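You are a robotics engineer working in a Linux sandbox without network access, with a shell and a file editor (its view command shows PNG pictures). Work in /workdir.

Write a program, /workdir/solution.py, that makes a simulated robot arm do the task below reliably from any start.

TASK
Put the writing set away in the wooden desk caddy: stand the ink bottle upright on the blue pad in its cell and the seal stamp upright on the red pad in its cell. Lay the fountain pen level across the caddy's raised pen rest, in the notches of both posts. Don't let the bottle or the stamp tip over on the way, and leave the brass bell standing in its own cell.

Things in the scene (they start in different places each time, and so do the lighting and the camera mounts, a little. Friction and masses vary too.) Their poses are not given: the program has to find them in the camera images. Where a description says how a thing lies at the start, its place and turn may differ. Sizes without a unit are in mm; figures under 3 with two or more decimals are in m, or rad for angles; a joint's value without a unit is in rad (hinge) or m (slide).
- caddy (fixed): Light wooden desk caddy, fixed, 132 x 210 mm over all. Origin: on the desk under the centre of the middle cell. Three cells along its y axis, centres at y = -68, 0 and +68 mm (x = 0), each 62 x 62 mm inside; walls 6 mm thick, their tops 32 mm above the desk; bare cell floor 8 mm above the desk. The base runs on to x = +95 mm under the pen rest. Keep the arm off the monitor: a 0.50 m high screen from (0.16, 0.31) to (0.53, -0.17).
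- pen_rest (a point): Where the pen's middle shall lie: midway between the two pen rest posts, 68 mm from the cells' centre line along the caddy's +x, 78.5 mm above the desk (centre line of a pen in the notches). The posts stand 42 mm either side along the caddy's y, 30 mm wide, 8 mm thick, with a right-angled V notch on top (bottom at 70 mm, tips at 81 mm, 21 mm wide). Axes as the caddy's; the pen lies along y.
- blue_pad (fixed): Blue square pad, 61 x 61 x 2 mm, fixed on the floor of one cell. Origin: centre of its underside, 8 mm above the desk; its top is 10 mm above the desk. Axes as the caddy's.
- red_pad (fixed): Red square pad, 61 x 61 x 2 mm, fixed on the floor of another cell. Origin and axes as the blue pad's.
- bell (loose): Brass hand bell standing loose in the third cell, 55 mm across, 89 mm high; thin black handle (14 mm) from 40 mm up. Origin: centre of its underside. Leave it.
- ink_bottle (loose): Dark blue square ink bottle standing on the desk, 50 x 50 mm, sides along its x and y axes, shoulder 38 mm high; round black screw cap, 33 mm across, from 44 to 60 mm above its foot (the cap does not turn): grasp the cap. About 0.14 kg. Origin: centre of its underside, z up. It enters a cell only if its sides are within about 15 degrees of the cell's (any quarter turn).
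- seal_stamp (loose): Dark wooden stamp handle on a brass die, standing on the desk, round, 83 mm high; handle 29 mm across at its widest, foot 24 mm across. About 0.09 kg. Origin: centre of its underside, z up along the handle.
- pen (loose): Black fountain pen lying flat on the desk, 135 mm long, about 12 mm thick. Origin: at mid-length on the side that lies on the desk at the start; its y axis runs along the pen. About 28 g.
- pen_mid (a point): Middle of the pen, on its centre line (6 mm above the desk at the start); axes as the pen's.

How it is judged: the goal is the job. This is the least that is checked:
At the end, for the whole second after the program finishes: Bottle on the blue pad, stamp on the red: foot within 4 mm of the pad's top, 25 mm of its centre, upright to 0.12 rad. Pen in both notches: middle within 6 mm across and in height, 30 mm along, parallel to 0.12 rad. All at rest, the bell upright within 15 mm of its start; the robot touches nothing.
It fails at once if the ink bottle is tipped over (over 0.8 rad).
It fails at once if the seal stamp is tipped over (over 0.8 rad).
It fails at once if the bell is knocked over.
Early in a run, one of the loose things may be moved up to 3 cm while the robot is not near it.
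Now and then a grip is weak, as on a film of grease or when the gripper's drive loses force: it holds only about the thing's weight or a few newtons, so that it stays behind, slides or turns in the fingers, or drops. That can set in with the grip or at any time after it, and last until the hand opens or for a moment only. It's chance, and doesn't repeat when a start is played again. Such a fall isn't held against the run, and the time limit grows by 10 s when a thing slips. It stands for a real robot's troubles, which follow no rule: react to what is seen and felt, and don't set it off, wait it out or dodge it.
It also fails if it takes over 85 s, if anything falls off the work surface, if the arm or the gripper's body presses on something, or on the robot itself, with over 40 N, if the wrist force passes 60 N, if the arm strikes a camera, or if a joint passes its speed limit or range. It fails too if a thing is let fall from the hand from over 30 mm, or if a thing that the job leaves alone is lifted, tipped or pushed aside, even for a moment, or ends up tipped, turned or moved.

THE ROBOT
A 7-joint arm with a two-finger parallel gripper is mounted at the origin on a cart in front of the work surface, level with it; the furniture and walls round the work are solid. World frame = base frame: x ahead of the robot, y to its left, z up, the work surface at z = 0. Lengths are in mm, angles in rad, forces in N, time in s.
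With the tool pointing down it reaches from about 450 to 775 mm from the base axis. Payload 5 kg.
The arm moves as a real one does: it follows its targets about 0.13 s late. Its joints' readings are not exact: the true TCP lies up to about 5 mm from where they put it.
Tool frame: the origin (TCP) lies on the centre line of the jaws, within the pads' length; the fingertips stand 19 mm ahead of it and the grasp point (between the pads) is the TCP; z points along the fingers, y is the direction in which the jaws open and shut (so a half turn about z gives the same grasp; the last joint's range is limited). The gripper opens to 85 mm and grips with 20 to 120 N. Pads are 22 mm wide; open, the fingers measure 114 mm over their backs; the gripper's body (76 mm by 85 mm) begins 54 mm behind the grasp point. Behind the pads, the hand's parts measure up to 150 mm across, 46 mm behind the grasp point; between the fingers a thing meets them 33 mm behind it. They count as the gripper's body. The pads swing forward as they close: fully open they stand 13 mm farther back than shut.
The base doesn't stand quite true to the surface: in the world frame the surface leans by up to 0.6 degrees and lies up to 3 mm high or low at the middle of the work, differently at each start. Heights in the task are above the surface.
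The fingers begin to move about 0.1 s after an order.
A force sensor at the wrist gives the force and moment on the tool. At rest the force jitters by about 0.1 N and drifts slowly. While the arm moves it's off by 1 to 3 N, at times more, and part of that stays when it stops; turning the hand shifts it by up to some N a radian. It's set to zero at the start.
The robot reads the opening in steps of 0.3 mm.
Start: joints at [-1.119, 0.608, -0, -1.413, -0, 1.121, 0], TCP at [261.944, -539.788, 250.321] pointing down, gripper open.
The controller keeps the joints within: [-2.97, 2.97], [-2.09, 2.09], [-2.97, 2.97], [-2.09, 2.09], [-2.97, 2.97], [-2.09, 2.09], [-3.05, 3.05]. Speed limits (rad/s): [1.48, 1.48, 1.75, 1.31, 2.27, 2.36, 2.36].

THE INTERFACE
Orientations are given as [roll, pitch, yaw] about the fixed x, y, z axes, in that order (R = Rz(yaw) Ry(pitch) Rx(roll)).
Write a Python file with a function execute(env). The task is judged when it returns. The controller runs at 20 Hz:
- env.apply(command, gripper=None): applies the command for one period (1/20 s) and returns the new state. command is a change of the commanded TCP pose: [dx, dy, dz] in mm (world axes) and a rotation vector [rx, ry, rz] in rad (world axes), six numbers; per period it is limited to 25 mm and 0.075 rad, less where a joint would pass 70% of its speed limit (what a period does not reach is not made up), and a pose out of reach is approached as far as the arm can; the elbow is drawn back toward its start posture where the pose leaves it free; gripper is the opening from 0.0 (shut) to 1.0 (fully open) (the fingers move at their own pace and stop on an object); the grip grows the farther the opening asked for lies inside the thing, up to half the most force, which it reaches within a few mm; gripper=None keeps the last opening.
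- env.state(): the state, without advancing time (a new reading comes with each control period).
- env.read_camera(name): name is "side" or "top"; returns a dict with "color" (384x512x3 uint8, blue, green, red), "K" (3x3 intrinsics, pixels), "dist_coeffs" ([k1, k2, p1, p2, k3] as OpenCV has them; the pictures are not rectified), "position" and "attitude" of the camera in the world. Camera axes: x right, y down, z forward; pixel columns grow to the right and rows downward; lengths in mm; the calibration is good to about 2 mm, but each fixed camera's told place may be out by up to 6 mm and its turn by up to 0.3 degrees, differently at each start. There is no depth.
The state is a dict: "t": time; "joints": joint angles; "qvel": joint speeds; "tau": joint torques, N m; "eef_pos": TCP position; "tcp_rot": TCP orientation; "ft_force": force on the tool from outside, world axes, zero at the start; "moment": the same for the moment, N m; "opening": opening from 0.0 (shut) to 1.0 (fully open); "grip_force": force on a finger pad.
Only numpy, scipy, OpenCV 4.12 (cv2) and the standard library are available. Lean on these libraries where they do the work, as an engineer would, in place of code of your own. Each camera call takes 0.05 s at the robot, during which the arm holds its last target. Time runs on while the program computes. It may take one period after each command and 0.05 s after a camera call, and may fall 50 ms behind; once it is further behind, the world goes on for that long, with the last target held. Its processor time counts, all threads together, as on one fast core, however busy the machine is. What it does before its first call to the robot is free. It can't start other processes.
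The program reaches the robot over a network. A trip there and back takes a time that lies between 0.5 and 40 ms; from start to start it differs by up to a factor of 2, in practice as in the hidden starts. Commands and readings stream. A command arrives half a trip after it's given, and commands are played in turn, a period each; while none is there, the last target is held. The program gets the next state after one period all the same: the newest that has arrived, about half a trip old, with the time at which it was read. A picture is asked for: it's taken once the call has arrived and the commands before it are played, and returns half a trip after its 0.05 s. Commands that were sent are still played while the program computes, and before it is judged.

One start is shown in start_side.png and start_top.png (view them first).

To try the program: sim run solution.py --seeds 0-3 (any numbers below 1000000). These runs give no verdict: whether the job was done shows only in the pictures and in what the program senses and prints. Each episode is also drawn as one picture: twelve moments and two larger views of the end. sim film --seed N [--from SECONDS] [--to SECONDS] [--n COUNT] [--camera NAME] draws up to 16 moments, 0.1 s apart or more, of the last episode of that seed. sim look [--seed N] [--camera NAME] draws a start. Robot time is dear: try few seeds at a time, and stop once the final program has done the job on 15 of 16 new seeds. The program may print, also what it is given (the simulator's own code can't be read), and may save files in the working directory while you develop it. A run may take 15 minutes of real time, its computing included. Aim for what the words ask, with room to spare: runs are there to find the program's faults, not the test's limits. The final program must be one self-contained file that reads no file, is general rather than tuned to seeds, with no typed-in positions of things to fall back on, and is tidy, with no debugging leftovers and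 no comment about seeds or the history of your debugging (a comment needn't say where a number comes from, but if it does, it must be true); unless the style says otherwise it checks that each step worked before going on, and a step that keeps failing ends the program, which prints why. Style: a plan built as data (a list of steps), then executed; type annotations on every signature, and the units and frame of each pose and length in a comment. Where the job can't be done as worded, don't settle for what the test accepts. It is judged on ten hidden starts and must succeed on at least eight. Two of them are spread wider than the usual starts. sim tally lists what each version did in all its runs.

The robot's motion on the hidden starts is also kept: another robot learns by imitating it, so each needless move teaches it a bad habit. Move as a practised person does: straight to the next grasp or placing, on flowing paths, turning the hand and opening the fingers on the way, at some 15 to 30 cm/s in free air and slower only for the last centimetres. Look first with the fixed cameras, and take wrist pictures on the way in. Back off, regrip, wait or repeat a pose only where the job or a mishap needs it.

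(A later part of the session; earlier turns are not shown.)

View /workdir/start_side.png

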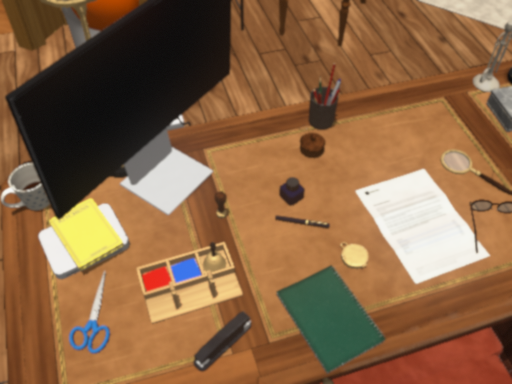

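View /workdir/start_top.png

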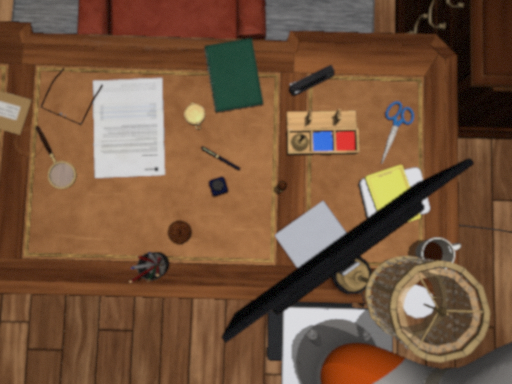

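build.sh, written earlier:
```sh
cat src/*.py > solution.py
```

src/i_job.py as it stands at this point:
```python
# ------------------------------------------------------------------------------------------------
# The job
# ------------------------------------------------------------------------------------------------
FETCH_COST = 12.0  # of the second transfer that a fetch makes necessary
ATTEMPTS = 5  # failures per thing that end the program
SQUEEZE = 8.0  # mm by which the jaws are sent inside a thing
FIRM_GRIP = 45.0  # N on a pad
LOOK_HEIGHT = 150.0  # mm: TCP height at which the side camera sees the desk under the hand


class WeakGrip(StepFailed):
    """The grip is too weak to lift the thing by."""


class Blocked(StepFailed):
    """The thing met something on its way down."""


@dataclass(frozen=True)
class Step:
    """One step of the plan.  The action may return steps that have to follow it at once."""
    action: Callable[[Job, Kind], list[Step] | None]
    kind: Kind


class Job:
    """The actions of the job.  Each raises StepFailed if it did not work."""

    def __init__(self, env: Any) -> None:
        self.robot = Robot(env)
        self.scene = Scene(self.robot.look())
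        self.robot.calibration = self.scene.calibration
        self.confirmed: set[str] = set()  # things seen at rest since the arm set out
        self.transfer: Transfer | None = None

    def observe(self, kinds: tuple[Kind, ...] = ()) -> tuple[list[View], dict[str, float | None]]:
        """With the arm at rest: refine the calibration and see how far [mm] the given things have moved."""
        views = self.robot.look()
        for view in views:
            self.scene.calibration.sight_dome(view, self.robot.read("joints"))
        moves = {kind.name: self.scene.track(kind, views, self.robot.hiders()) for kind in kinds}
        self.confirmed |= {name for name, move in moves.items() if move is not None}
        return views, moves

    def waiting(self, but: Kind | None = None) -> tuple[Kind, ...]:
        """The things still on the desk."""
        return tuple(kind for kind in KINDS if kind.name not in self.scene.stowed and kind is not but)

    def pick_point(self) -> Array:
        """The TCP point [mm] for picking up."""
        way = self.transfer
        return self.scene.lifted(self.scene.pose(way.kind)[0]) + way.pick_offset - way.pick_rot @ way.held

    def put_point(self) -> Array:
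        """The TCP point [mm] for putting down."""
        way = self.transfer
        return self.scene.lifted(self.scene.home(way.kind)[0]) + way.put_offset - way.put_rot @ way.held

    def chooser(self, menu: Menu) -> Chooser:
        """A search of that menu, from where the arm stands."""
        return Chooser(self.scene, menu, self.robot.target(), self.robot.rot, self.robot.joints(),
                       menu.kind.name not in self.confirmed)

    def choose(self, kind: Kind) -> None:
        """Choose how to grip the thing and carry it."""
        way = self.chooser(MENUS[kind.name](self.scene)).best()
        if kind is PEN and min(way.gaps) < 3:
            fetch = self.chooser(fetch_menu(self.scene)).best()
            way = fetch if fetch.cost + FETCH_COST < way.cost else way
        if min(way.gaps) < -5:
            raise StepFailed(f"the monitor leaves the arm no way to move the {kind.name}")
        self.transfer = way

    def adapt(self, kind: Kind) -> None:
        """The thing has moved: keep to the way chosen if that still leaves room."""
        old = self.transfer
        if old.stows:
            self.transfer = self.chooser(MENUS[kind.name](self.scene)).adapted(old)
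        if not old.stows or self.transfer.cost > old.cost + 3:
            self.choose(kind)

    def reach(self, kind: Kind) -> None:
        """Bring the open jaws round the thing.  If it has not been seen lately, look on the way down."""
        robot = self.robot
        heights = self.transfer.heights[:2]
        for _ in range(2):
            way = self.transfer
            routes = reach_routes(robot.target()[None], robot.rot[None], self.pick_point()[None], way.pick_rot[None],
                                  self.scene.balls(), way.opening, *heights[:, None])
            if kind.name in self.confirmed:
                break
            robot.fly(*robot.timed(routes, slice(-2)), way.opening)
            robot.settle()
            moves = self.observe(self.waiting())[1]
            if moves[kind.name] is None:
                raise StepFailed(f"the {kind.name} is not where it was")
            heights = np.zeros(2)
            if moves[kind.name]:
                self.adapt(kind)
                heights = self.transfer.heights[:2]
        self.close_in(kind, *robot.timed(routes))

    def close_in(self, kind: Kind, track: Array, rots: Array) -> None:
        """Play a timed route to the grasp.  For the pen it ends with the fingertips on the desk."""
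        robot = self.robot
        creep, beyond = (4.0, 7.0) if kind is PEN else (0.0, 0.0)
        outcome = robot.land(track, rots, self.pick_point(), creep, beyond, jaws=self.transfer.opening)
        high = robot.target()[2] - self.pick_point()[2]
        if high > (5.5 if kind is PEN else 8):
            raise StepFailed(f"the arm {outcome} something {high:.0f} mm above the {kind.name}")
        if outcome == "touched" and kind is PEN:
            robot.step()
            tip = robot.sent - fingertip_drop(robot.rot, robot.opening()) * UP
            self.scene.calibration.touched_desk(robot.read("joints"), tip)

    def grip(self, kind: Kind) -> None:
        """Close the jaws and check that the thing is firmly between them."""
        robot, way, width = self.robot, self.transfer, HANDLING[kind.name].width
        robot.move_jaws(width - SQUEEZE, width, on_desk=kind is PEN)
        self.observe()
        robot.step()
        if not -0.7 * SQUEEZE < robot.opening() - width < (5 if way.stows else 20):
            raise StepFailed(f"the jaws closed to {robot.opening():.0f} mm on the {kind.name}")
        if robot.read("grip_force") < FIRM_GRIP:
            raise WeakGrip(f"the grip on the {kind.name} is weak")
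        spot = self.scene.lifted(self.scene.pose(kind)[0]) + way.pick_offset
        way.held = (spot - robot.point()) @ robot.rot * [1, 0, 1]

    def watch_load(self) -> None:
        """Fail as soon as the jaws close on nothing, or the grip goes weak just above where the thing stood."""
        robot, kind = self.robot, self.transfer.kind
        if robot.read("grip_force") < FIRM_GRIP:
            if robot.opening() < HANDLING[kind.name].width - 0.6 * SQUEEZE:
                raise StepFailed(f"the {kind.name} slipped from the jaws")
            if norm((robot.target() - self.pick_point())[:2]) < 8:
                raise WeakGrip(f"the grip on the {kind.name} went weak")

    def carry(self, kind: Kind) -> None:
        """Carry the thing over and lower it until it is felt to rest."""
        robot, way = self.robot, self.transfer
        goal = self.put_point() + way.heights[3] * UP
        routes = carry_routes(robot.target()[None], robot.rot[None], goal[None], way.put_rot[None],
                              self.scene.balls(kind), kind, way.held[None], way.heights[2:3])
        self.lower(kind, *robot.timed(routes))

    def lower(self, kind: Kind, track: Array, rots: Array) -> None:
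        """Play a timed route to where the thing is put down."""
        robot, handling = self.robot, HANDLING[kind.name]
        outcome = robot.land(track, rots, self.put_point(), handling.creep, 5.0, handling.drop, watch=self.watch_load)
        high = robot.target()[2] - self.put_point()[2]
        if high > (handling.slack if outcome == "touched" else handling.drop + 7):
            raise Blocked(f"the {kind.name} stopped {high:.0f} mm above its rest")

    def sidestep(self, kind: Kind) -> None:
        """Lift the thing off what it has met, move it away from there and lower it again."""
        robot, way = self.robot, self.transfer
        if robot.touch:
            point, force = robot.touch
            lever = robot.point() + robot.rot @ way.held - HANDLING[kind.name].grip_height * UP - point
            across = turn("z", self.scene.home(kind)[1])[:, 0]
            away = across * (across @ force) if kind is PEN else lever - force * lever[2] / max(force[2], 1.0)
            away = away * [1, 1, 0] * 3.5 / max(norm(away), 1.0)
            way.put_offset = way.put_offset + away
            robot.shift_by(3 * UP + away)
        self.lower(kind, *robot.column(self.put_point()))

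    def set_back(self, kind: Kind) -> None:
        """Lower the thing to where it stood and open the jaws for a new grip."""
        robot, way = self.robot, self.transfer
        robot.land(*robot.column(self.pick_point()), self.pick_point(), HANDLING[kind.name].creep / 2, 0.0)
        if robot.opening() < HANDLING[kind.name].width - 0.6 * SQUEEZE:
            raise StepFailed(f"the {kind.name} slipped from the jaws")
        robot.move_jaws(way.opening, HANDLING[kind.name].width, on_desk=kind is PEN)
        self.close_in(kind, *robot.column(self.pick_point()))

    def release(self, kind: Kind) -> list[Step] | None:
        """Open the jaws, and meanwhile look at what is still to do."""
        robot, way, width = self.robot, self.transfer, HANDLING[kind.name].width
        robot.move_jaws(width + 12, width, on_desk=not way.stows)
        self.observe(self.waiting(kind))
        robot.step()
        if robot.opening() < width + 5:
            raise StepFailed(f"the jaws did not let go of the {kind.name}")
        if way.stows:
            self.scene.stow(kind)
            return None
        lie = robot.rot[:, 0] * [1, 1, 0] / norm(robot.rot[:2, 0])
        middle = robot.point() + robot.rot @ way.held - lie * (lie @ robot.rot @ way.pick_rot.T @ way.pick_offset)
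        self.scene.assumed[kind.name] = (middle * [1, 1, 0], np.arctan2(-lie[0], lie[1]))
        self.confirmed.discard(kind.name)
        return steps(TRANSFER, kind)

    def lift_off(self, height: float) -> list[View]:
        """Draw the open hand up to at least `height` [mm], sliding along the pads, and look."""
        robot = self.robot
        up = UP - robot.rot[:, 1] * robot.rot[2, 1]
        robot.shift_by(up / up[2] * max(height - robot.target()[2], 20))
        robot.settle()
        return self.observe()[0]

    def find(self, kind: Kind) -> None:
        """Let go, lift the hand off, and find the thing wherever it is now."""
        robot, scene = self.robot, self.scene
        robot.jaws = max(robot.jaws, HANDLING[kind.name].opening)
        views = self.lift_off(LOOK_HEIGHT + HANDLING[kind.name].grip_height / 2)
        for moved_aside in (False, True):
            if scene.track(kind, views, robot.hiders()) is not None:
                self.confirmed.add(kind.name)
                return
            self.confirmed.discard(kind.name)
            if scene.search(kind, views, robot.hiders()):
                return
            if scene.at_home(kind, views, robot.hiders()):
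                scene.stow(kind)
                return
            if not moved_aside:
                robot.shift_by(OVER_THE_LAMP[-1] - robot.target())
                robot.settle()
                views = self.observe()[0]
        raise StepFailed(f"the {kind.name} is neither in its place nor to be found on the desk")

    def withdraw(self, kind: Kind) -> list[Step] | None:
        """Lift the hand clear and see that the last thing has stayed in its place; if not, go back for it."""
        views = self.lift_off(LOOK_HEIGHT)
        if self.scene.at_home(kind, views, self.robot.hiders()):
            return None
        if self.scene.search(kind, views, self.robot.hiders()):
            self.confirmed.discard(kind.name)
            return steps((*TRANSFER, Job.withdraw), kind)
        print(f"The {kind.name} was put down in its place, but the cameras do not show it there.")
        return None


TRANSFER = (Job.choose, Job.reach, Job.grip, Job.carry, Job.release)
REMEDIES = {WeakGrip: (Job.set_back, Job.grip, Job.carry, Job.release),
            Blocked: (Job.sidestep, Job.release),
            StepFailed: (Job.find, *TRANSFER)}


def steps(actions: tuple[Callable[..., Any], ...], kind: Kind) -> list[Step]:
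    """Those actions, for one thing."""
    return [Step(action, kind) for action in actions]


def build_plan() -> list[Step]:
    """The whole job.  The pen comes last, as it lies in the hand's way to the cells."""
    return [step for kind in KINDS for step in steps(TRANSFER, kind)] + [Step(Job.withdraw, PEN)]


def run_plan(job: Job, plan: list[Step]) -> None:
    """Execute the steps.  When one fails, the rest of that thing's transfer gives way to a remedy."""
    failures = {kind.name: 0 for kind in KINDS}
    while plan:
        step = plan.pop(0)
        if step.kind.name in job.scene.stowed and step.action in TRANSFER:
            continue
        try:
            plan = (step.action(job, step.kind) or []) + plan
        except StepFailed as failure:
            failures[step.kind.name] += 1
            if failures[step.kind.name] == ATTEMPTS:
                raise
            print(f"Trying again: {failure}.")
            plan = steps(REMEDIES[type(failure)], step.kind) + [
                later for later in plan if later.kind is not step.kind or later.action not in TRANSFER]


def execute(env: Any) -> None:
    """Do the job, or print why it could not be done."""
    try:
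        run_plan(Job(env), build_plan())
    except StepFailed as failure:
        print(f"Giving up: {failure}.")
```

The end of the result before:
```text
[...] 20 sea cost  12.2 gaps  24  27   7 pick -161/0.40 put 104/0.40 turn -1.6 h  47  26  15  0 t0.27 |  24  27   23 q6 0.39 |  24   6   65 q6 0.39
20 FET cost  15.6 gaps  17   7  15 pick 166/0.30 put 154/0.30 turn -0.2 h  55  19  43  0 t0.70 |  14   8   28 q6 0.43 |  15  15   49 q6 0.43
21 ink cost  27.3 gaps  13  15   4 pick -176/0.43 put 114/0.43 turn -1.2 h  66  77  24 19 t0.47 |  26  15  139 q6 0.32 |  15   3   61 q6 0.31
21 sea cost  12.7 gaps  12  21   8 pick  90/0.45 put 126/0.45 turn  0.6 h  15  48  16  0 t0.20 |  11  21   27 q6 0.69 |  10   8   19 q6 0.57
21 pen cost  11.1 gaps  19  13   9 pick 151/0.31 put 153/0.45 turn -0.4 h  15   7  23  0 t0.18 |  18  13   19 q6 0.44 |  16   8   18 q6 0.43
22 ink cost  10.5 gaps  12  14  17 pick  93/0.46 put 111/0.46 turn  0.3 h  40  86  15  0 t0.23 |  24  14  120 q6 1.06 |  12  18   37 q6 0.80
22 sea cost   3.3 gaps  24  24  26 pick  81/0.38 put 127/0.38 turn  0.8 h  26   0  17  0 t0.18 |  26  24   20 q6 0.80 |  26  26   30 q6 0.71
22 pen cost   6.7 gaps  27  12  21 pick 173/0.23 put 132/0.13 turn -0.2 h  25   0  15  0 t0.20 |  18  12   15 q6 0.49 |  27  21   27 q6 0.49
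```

```bash
cd /workdir && sed -i 's/if kind is PEN and min(way.gaps) < 3:/if kind is PEN and way.cost > FETCH_COST + 14:/' src/i_job.py && sh build.sh && sim run dev.py --seeds 7,9,14,15 2>&1 | grep -v drawn
```

```text
seed 7: ran (34.65 s, 1.31 s of it while the program computed)
  peaks (forces smoothed over 0.04 s; joint_speed as a share of its limit): {'wrist_N': 25.29, 'joint_speed': 0.53}
  printed:
    log r114613
      0.0 ink bottle cost 16.6 gaps 14 8 10 pick  29/0.32 put 147/0.32 h [40. 63. 20.  0.] [342. 271.] [625. 177.]
            track pen 13.0
      7.6   reach    gap 8.9 end 8.9 shade -40 F 3 open 52.0 grip 0 q6 0.93 err 3.1 
      8.2   grip     gap 8.9 end 9.2 shade 15 F 13 open 30.2 grip 58 q6 0.93 err 0.3 [ 4.3  0.  13.2]
            land touched 1.7 [-2.3 -0.7 12.6]
     12.1   carry    gap 9.2 end 19.5 shade -34 F 17 open 30.2 grip 59 q6 0.63 err 0.4 
     12.4   release  gap 19.2 end 20.0 shade -10 F 2 open 44.9 grip 0 q6 0.63 err 0.0 
     12.4 seal stamp cost 6.0 gaps 27 27 18 pick -172/0.31 put 145/0.31 h [26.  4. 15.  0.] [560. 303.] [630. 109.]
     15.6   reach    gap 20.0 end 27.1 shade -11 F 2 open 47.9 grip 0 q6 0.42 err 3.4 
     16.1   grip     gap 27.3 end 27.3 shade 58 F 6 open 26.3 grip 59 q6 0.41 err 0.3 [-4.7  0.   4.1]
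            land touched 0.1 [-0.2 -1.4 12.4]
     19.4   carry    gap 16.8 end 17.3 shade 12 F 19 open 26.3 grip 59 q6 0.41 err 0.3 
     19.7   release  gap 17.2 end 18.5 shade 11 F 1 open 41.1 grip 0 q6 0.55 err 0.1 
     19.7 FETCH cost 7.1 gaps 10 8 10 pick -167/0.20 put 172/0.20 h [15.  0. 20.  0.] [577. 369.] [698. 112.]
            land touched 1.3 [-2.4 -0.8 10.8]
            desk touch surprise 2.0
     22.7   reach    gap 8.8 end 9.2 shade -9 F 24 open 28.7 grip 0 q6 0.52 err 0.1 
     23.2   grip     gap 9.1 end 9.1 shade 21 F 4 open 8.9 grip 59 q6 0.51 err 0.1 [-4.   0.  16.8]
            land touched -0.3 [-4.5 -2.4 19.9]
     25.0   carry    gap 9.0 end 12.9 shade 23 F 32 open 8.9 grip 59 q6 0.43 err 0.5 
     25.3   release  gap 13.0 end 13.0 shade 71 F 1 open 23.9 grip 0 q6 0.43 err 0.0 
     25.3 pen cost 8.0 gaps 10 18 12 pick -95/0.05 put 179/0.37 h [ 21. 103.  15.   0.] [489. 348.] [698. 112.]
            track pen 2.7
     26.7 pen cost 6.6 gaps 23 15 11 pick -98/0.05 put 179/0.36 h [15.  0. 15.  0.] [493. 347.] [698. 112.]
            land touched 0.2 [-1.5 -1.6 10.4]
            desk touch surprise 1.1
     28.4   reach    gap 11.0 end 15.1 shade 10 F 25 open 28.1 grip 0 q6 0.43 err 0.2 
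     28.8   grip     gap 15.1 end 15.5 shade 28 F 4 open 9.5 grip 59 q6 0.64 err 0.1 [-0.7  0.  15.2]
            land touched 1.5 [-10.6  -1.1  16.3]
     32.1   carry    gap 12.0 end 13.0 shade -18 F 31 open 9.5 grip 59 q6 0.48 err 0.6 
     32.4   release  gap 13.0 end 15.0 shade -10 F 8 open 23.9 grip 0 q6 0.47 err 0.0 
            home pen True [None, '[ 0.4 -0.5] v1.00 s0.87 y0.01']
     33.2   withdraw gap 15.0 end 24.9 shade -35 F 2 open 23.9 grip 0 q6 0.47 err 0.2 
seed 9: ran (35.69 s, 1.38 s of it while the program computed)
  peaks (forces smoothed over 0.04 s; joint_speed as a share of its limit): {'wrist_N': 24.81, 'joint_speed': 0.4}
  printed:
    log r132989
      0.0 ink bottle cost 65.3 gaps 6 0 -2 pick 133/0.39 put 102/0.39 h [206. 199.  31.  19.] [528. 169.] [668. -54.]
            track ink bottle 24.4
      7.0 ink bottle cost 56.1 gaps 5 1 -1 pick 135/0.39 put 102/0.39 h [15. 12. 33. 19.] [513. 190.] [667. -53.]
     11.5   reach    gap 1.4 end 2.2 shade -28 F 3 open 52.0 grip 0 q6 0.55 err 0.8 
     12.0   grip     gap 1.4 end 1.5 shade 46 F 13 open 29.9 grip 58 q6 0.54 err 0.3 [-4.1 -0.  17.6]
            land cramped 18.9 
     16.9   carry    gap -2.7 end -2.7 shade -51 F 13 open 29.9 grip 59 q6 0.54 err 1.1 
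     17.2   release  gap -3.2 end -3.2 shade -43 F 2 open 44.9 grip 0 q6 0.85 err 0.1 
     17.2 seal stamp cost 18.3 gaps 7 20 8 pick -163/0.36 put 117/0.36 h [40. 70. 64.  0.] [459. 471.] [648.  13.]
     20.8   reach    gap -3.3 end 22.5 shade -47 F 3 open 47.9 grip 0 q6 0.46 err 5.0 
     21.4   grip     gap 21.9 end 21.9 shade 76 F 5 open 26.0 grip 59 q6 0.44 err 0.3 [-3.8  0.   9.5]
            land touched -0.9 [-1.3  0.4 13.6]
     25.9   carry    gap 8.2 end 8.3 shade -25 F 19 open 26.0 grip 59 q6 0.44 err 0.3 
     26.2   release  gap 8.0 end 8.0 shade -15 F 1 open 41.1 grip 0 q6 0.70 err 0.0 
     26.2 pen cost 14.0 gaps 10 18 6 pick -174/0.31 put 156/0.39 h [20. 13. 45.  0.] [534. 377.] [713.  34.]
            land touched 2.2 [-4.4 -2.3 16.7]
            desk touch surprise 1.9
     29.3   reach    gap 7.4 end 18.6 shade -30 F 30 open 28.1 grip 1 q6 0.40 err 0.0 
     29.8   grip     gap 18.6 end 19.0 shade 42 F 9 open 9.2 grip 60 q6 0.40 err 0.3 [-5.9  0.  18.3]
            land touched 1.8 [3.2 1.7 5.8]
     33.1   carry    gap 7.9 end 7.9 shade -18 F 9 open 8.9 grip 59 q6 0.39 err 0.3 
     33.5   release  gap 7.5 end 7.5 shade -18 F 2 open 23.9 grip 0 q6 0.49 err 0.0 
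            home pen True [None, '[ 1.1 -2. ] v0.93 s0.80 y-0.00']
     34.3   withdraw gap 7.4 end 15.4 shade -45 F 2 open 23.9 grip 0 q6 0.49 err 0.2 
seed 14: ran (45.78 s, 2.56 s of it while the program computed)
  peaks (forces smoothed over 0.04 s; joint_speed as a share of its limit): {'wrist_N': 25.3, 'joint_speed': 0.54}
  printed:
    log r92126
      0.0 ink bottle cost 12.4 gaps 24 10 12 pick 122/0.30 put  82/0.30 h [ 21. 128.  15.   0.] [404. 325.] [585.  63.]
            track pen 13.4
      7.5   reach    gap 10.6 end 10.6 shade -5 F 2 open 52.0 grip 0 q6 0.78 err 4.0 
      8.0   grip     gap 8.9 end 8.9 shade 60 F 13 open 30.4 grip 58 q6 0.76 err 0.3 [-4.5 -0.  10.9]
            land touched 1.0 [-4.9  0.8 17.5]
     12.3   carry    gap 8.3 end 11.2 shade -25 F 26 open 30.4 grip 59 q6 0.76 err 0.4 
            track pen 4.4
     12.7   release  gap 11.6 end 11.6 shade -21 F 2 open 44.9 grip 0 q6 0.92 err 0.0 
     12.7 seal stamp cost 6.0 gaps 22 26 23 pick  91/0.41 put 107/0.41 h [15.  6. 15.  0.] [477. 208.] [561. 129.]
     14.6   reach    gap 11.6 end 26.5 shade -22 F 3 open 47.9 grip 0 q6 0.92 err 3.4 
     15.1   grip     gap 26.2 end 26.3 shade 43 F 10 open 26.0 grip 58 q6 0.93 err 0.2 [-4.3 -0.   3.4]
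            land touched 0.5 [-2.2  0.7 17.5]
     17.6   carry    gap 22.0 end 22.1 shade 12 F 25 open 26.0 grip 59 q6 0.81 err 0.4 
     17.9   release  gap 22.0 end 22.1 shade 17 F 1 open 41.1 grip 0 q6 0.81 err 0.0 
     17.9 FETCH cost 31.9 gaps 8 0 14 pick -141/0.43 put -161/0.43 h [89. 15. 69.  0.] [649. 272.] [648.  88.]
            land touched 2.7 [-0.9 -0.2  5.4]
            desk touch surprise 1.2
     21.9   reach    gap 1.2 end 1.6 shade -26 F 12 open 42.0 grip 0 q6 0.26 err 0.3 
     22.5   grip     gap 0.4 end 0.4 shade -21 F 12 open 8.3 grip 57 q6 0.25 err 0.5 [ 7.3  0.  18.9]
            land touched -1.2 [-2.4 -2.  10.7]
     25.0   carry    gap 0.4 end 12.5 shade -21 F 20 open 8.3 grip 56 q6 0.19 err 0.3 
     25.3   release  gap 12.4 end 14.1 shade 92 F 2 open 23.9 grip 0 q6 0.19 err 0.1 
     25.3 FETCH cost 4.4 gaps 12 18 19 pick -111/0.09 put -91/0.09 h [63. 60. 17.  0.] [495. 369.] [648.  88.]
            track pen 1.4
     27.1 FETCH cost 2.9 gaps 16 20 17 pick -159/0.11 put -134/0.11 h [17. 14. 35.  0.] [494. 365.] [648.  88.]
     27.1 FETCH cost 2.9 gaps 16 20 17 pick -159/0.11 put -134/0.11 h [17. 14. 35.  0.] [494. 365.] [648.  88.]
            land touched 0.3 [-3.9 -2.6 17.7]
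            desk touch surprise 0.9
     29.0   reach    gap 13.9 end 20.5 shade 24 F 30 open 28.1 grip 0 q6 0.19 err 0.0 
     29.5   grip     gap 20.5 end 20.9 shade 39 F 3 open 9.5 grip 59 q6 0.53 err 0.1 [ 2.  -0.  16.1]
            land touched 0.8 [-4.2 -3.7 19. ]
     31.2   carry    gap 16.9 end 17.0 shade 16 F 32 open 9.5 grip 59 q6 0.53 err 0.5 
     31.5   release  gap 17.0 end 17.3 shade 18 F 1 open 23.9 grip 0 q6 0.53 err 0.0 
     31.5 pen cost 14.0 gaps 21 8 11 pick 151/0.35 put 145/0.23 h [52. 66. 15.  0.] [487. 368.] [648.  88.]
            track pen 2.2
     32.9 pen cost 12.1 gaps 19 9 11 pick 152/0.34 put 145/0.23 h [15.  0. 15.  0.] [489. 368.] [648.  88.]
            land touched 0.3 [-1.2 -0.   5.2]
            desk touch surprise -0.7
     34.4   reach    gap 9.4 end 9.9 shade 18 F 13 open 28.1 grip 0 q6 0.53 err 0.3 
     34.9   grip     gap 9.0 end 9.0 shade 95 F 11 open 9.2 grip 59 q6 0.58 err 0.3 [-4.2  0.  18.3]
     35.0   carry    gap 9.0 end 9.0 shade 95 F 11 open 10.3 grip 31 q6 0.58 err 0.2 
    Trying again: the grip on the pen went weak.
            land touched 0.9 [-1.4 -0.5  7.7]
            desk touch surprise -0.4
     35.6   set_back gap 9.0 end 9.7 shade 95 F 15 open 28.1 grip 0 q6 0.58 err 0.3 
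     36.1   grip     gap 8.9 end 8.9 shade 95 F 12 open 9.2 grip 59 q6 0.58 err 0.3 [-4.3  0.  18.3]
     36.4   carry    gap 8.9 end 10.7 shade 95 F 12 open 11.5 grip 7 q6 0.58 err 9.2 
    Trying again: the grip on the pen went weak.
            land touched 7.0 [-0.9 -0.3  7.9]
     36.7   set_back gap 10.7 end 13.1 shade 94 F 23 open 5.6 grip 3 q6 0.58 err 0.8 
    Trying again: the pen slipped from the jaws.
            track pen 4.1
     37.9   find     gap 13.1 end 19.7 shade 90 F 4 open 28.1 grip 0 q6 0.59 err 0.2 
     37.9 pen cost 13.5 gaps 13 9 9 pick 154/0.35 put 143/0.21 h [19.  1. 18.  0.] [493. 369.] [648.  88.]
            land touched 0.8 [-2.5 -1.3 12. ]
            desk touch surprise -0.4
     39.8   reach    gap 9.2 end 9.8 shade 89 F 22 open 28.1 grip 1 q6 0.56 err 0.1 
     40.2   grip     gap 8.9 end 8.9 shade 96 F 12 open 9.2 grip 59 q6 0.56 err 0.3 [-3.9  0.  18.6]
            land touched 0.5 [-6.5 -0.6 15. ]
     43.3   carry    gap 6.7 end 7.0 shade -54 F 25 open 9.2 grip 59 q6 0.56 err 0.4 
     43.6   release  gap 7.1 end 7.6 shade -42 F 4 open 23.9 grip 0 q6 0.71 err 0.0 
            home pen True [None, '[-0.9 -0.9] v0.96 s0.60 y0.01']
     44.4   withdraw gap 7.7 end 17.4 shade -62 F 2 open 23.9 grip 0 q6 0.71 err 0.2 
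seed 15: ran (31.52 s, 3.98 s of it while the program computed)
  peaks (forces smoothed over 0.04 s; joint_speed as a share of its limit): {'wrist_N': 36.79, 'joint_speed': 0.4}
  printed:
    log r68960
      0.0 ink bottle cost 10.8 gaps 23 23 12 pick 129/0.26 put  78/0.26 h [21. 87. 18.  0.] [414. 370.] [582.  94.]
            track ink bottle 25.3
      6.4 ink bottle cost 7.1 gaps 14 14 11 pick 126/0.25 put  74/0.25 h [15.  0. 18.  0.] [402. 348.] [582.  95.]
      7.5   reach    gap 14.7 end 14.7 shade -3 F 3 open 52.0 grip 0 q6 0.76 err 4.4 
      8.0   grip     gap 14.4 end 14.4 shade 64 F 14 open 30.2 grip 58 q6 0.74 err 0.3 [-3.  -0.  12.7]
      8.2   carry    gap 14.3 end 14.3 shade 68 F 14 open 31.6 grip 14 q6 0.74 err 1.0 
    Trying again: the grip on the ink bottle went weak.
      8.6   set_back gap 14.1 end 14.1 shade 69 F 2 open 47.9 grip 0 q6 0.74 err 0.1 
      9.1   grip     gap 13.8 end 13.8 shade 72 F 13 open 30.2 grip 58 q6 0.73 err 0.3 [-2.9 -0.  13. ]
            land touched 0.0 [ 0.4 -1.9 10.6]
     13.4   carry    gap 10.1 end 10.3 shade -21 F 16 open 30.2 grip 59 q6 0.73 err 0.2 
            track seal stamp None
     13.7   release  gap 10.4 end 10.9 shade -15 F 1 open 44.9 grip 0 q6 0.95 err 0.0 
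     13.7 seal stamp cost 8.6 gaps 27 24 12 pick 110/0.44 put  98/0.44 h [24.  0. 15.  0.] [502. 200.] [580.  26.]
     15.6   reach    gap 10.9 end 24.6 shade -21 F 3 open 47.9 grip 0 q6 0.83 err 4.5 
     16.1   grip     gap 24.1 end 24.2 shade 48 F 5 open 26.3 grip 59 q6 0.82 err 0.2 [-4.2 -0.   1.8]
            land touched -0.1 [ 0.   0.5 13.7]
     19.5   carry    gap 10.3 end 10.4 shade -24 F 21 open 26.3 grip 59 q6 0.80 err 0.3 
     19.9   release  gap 10.3 end 10.4 shade -3 F 2 open 41.1 grip 0 q6 0.80 err 0.0 
     19.9 FETCH cost 33.0 gaps 11 0 10 pick -145/0.43 put 175/0.43 h [15.  0. 15.  0.] [576. 427.] [651.  92.]
            land grazed 5.4 
     23.2   reach    gap -0.4 end -0.4 shade -19 F 3 open 58.5 grip 1 q6 0.26 err 2.9 
     24.1   grip     gap -0.5 end 0.1 shade 10 F 23 open 4.1 grip 0 q6 0.25 err 1.7 [-6.7  0.  18.8]
    Trying again: the jaws closed to 4 mm on the pen.
            track pen None
     25.3   find     gap -0.2 end 31.2 shade -20 F 2 open 28.1 grip 0 q6 0.25 err 0.2 
     25.3 FETCH cost 33.0 gaps 11 0 10 pick -145/0.43 put 175/0.43 h [15.  0. 15.  0.] [597. 478.] [650.  92.]
    Trying again: the monitor leaves the arm no way to move the pen.
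            track pen 6.6
     26.8   find     gap 31.5 end 35.4 shade -28 F 2 open 28.1 grip 0 q6 0.41 err 0.2 
     26.8 FETCH cost 33.0 gaps 11 0 10 pick -145/0.43 put 175/0.43 h [15.  0. 15.  0.] [599. 483.] [650.  92.]
    Trying again: the monitor leaves the arm no way to move the pen.
     28.1   find     gap 35.7 end 39.2 shade -36 F 2 open 28.1 grip 0 q6 0.44 err 0.2 
     28.1 FETCH cost 33.0 gaps 11 0 10 pick -145/0.43 put 175/0.43 h [15.  0. 15.  0.] [599. 483.] [650.  92.]
    Trying again: the monitor leaves the arm no way to move the pen.
     29.4   find     gap 39.4 end 45.1 shade -41 F 2 open 28.1 grip 0 q6 0.48 err 0.2 
     29.4 FETCH cost 33.0 gaps 11 0 10 pick -145/0.43 put 175/0.43 h [15.  0. 15.  0.] [599. 483.] [650.  92.]
    Giving up: the monitor leaves the arm no way to move the pen.
4 run
```

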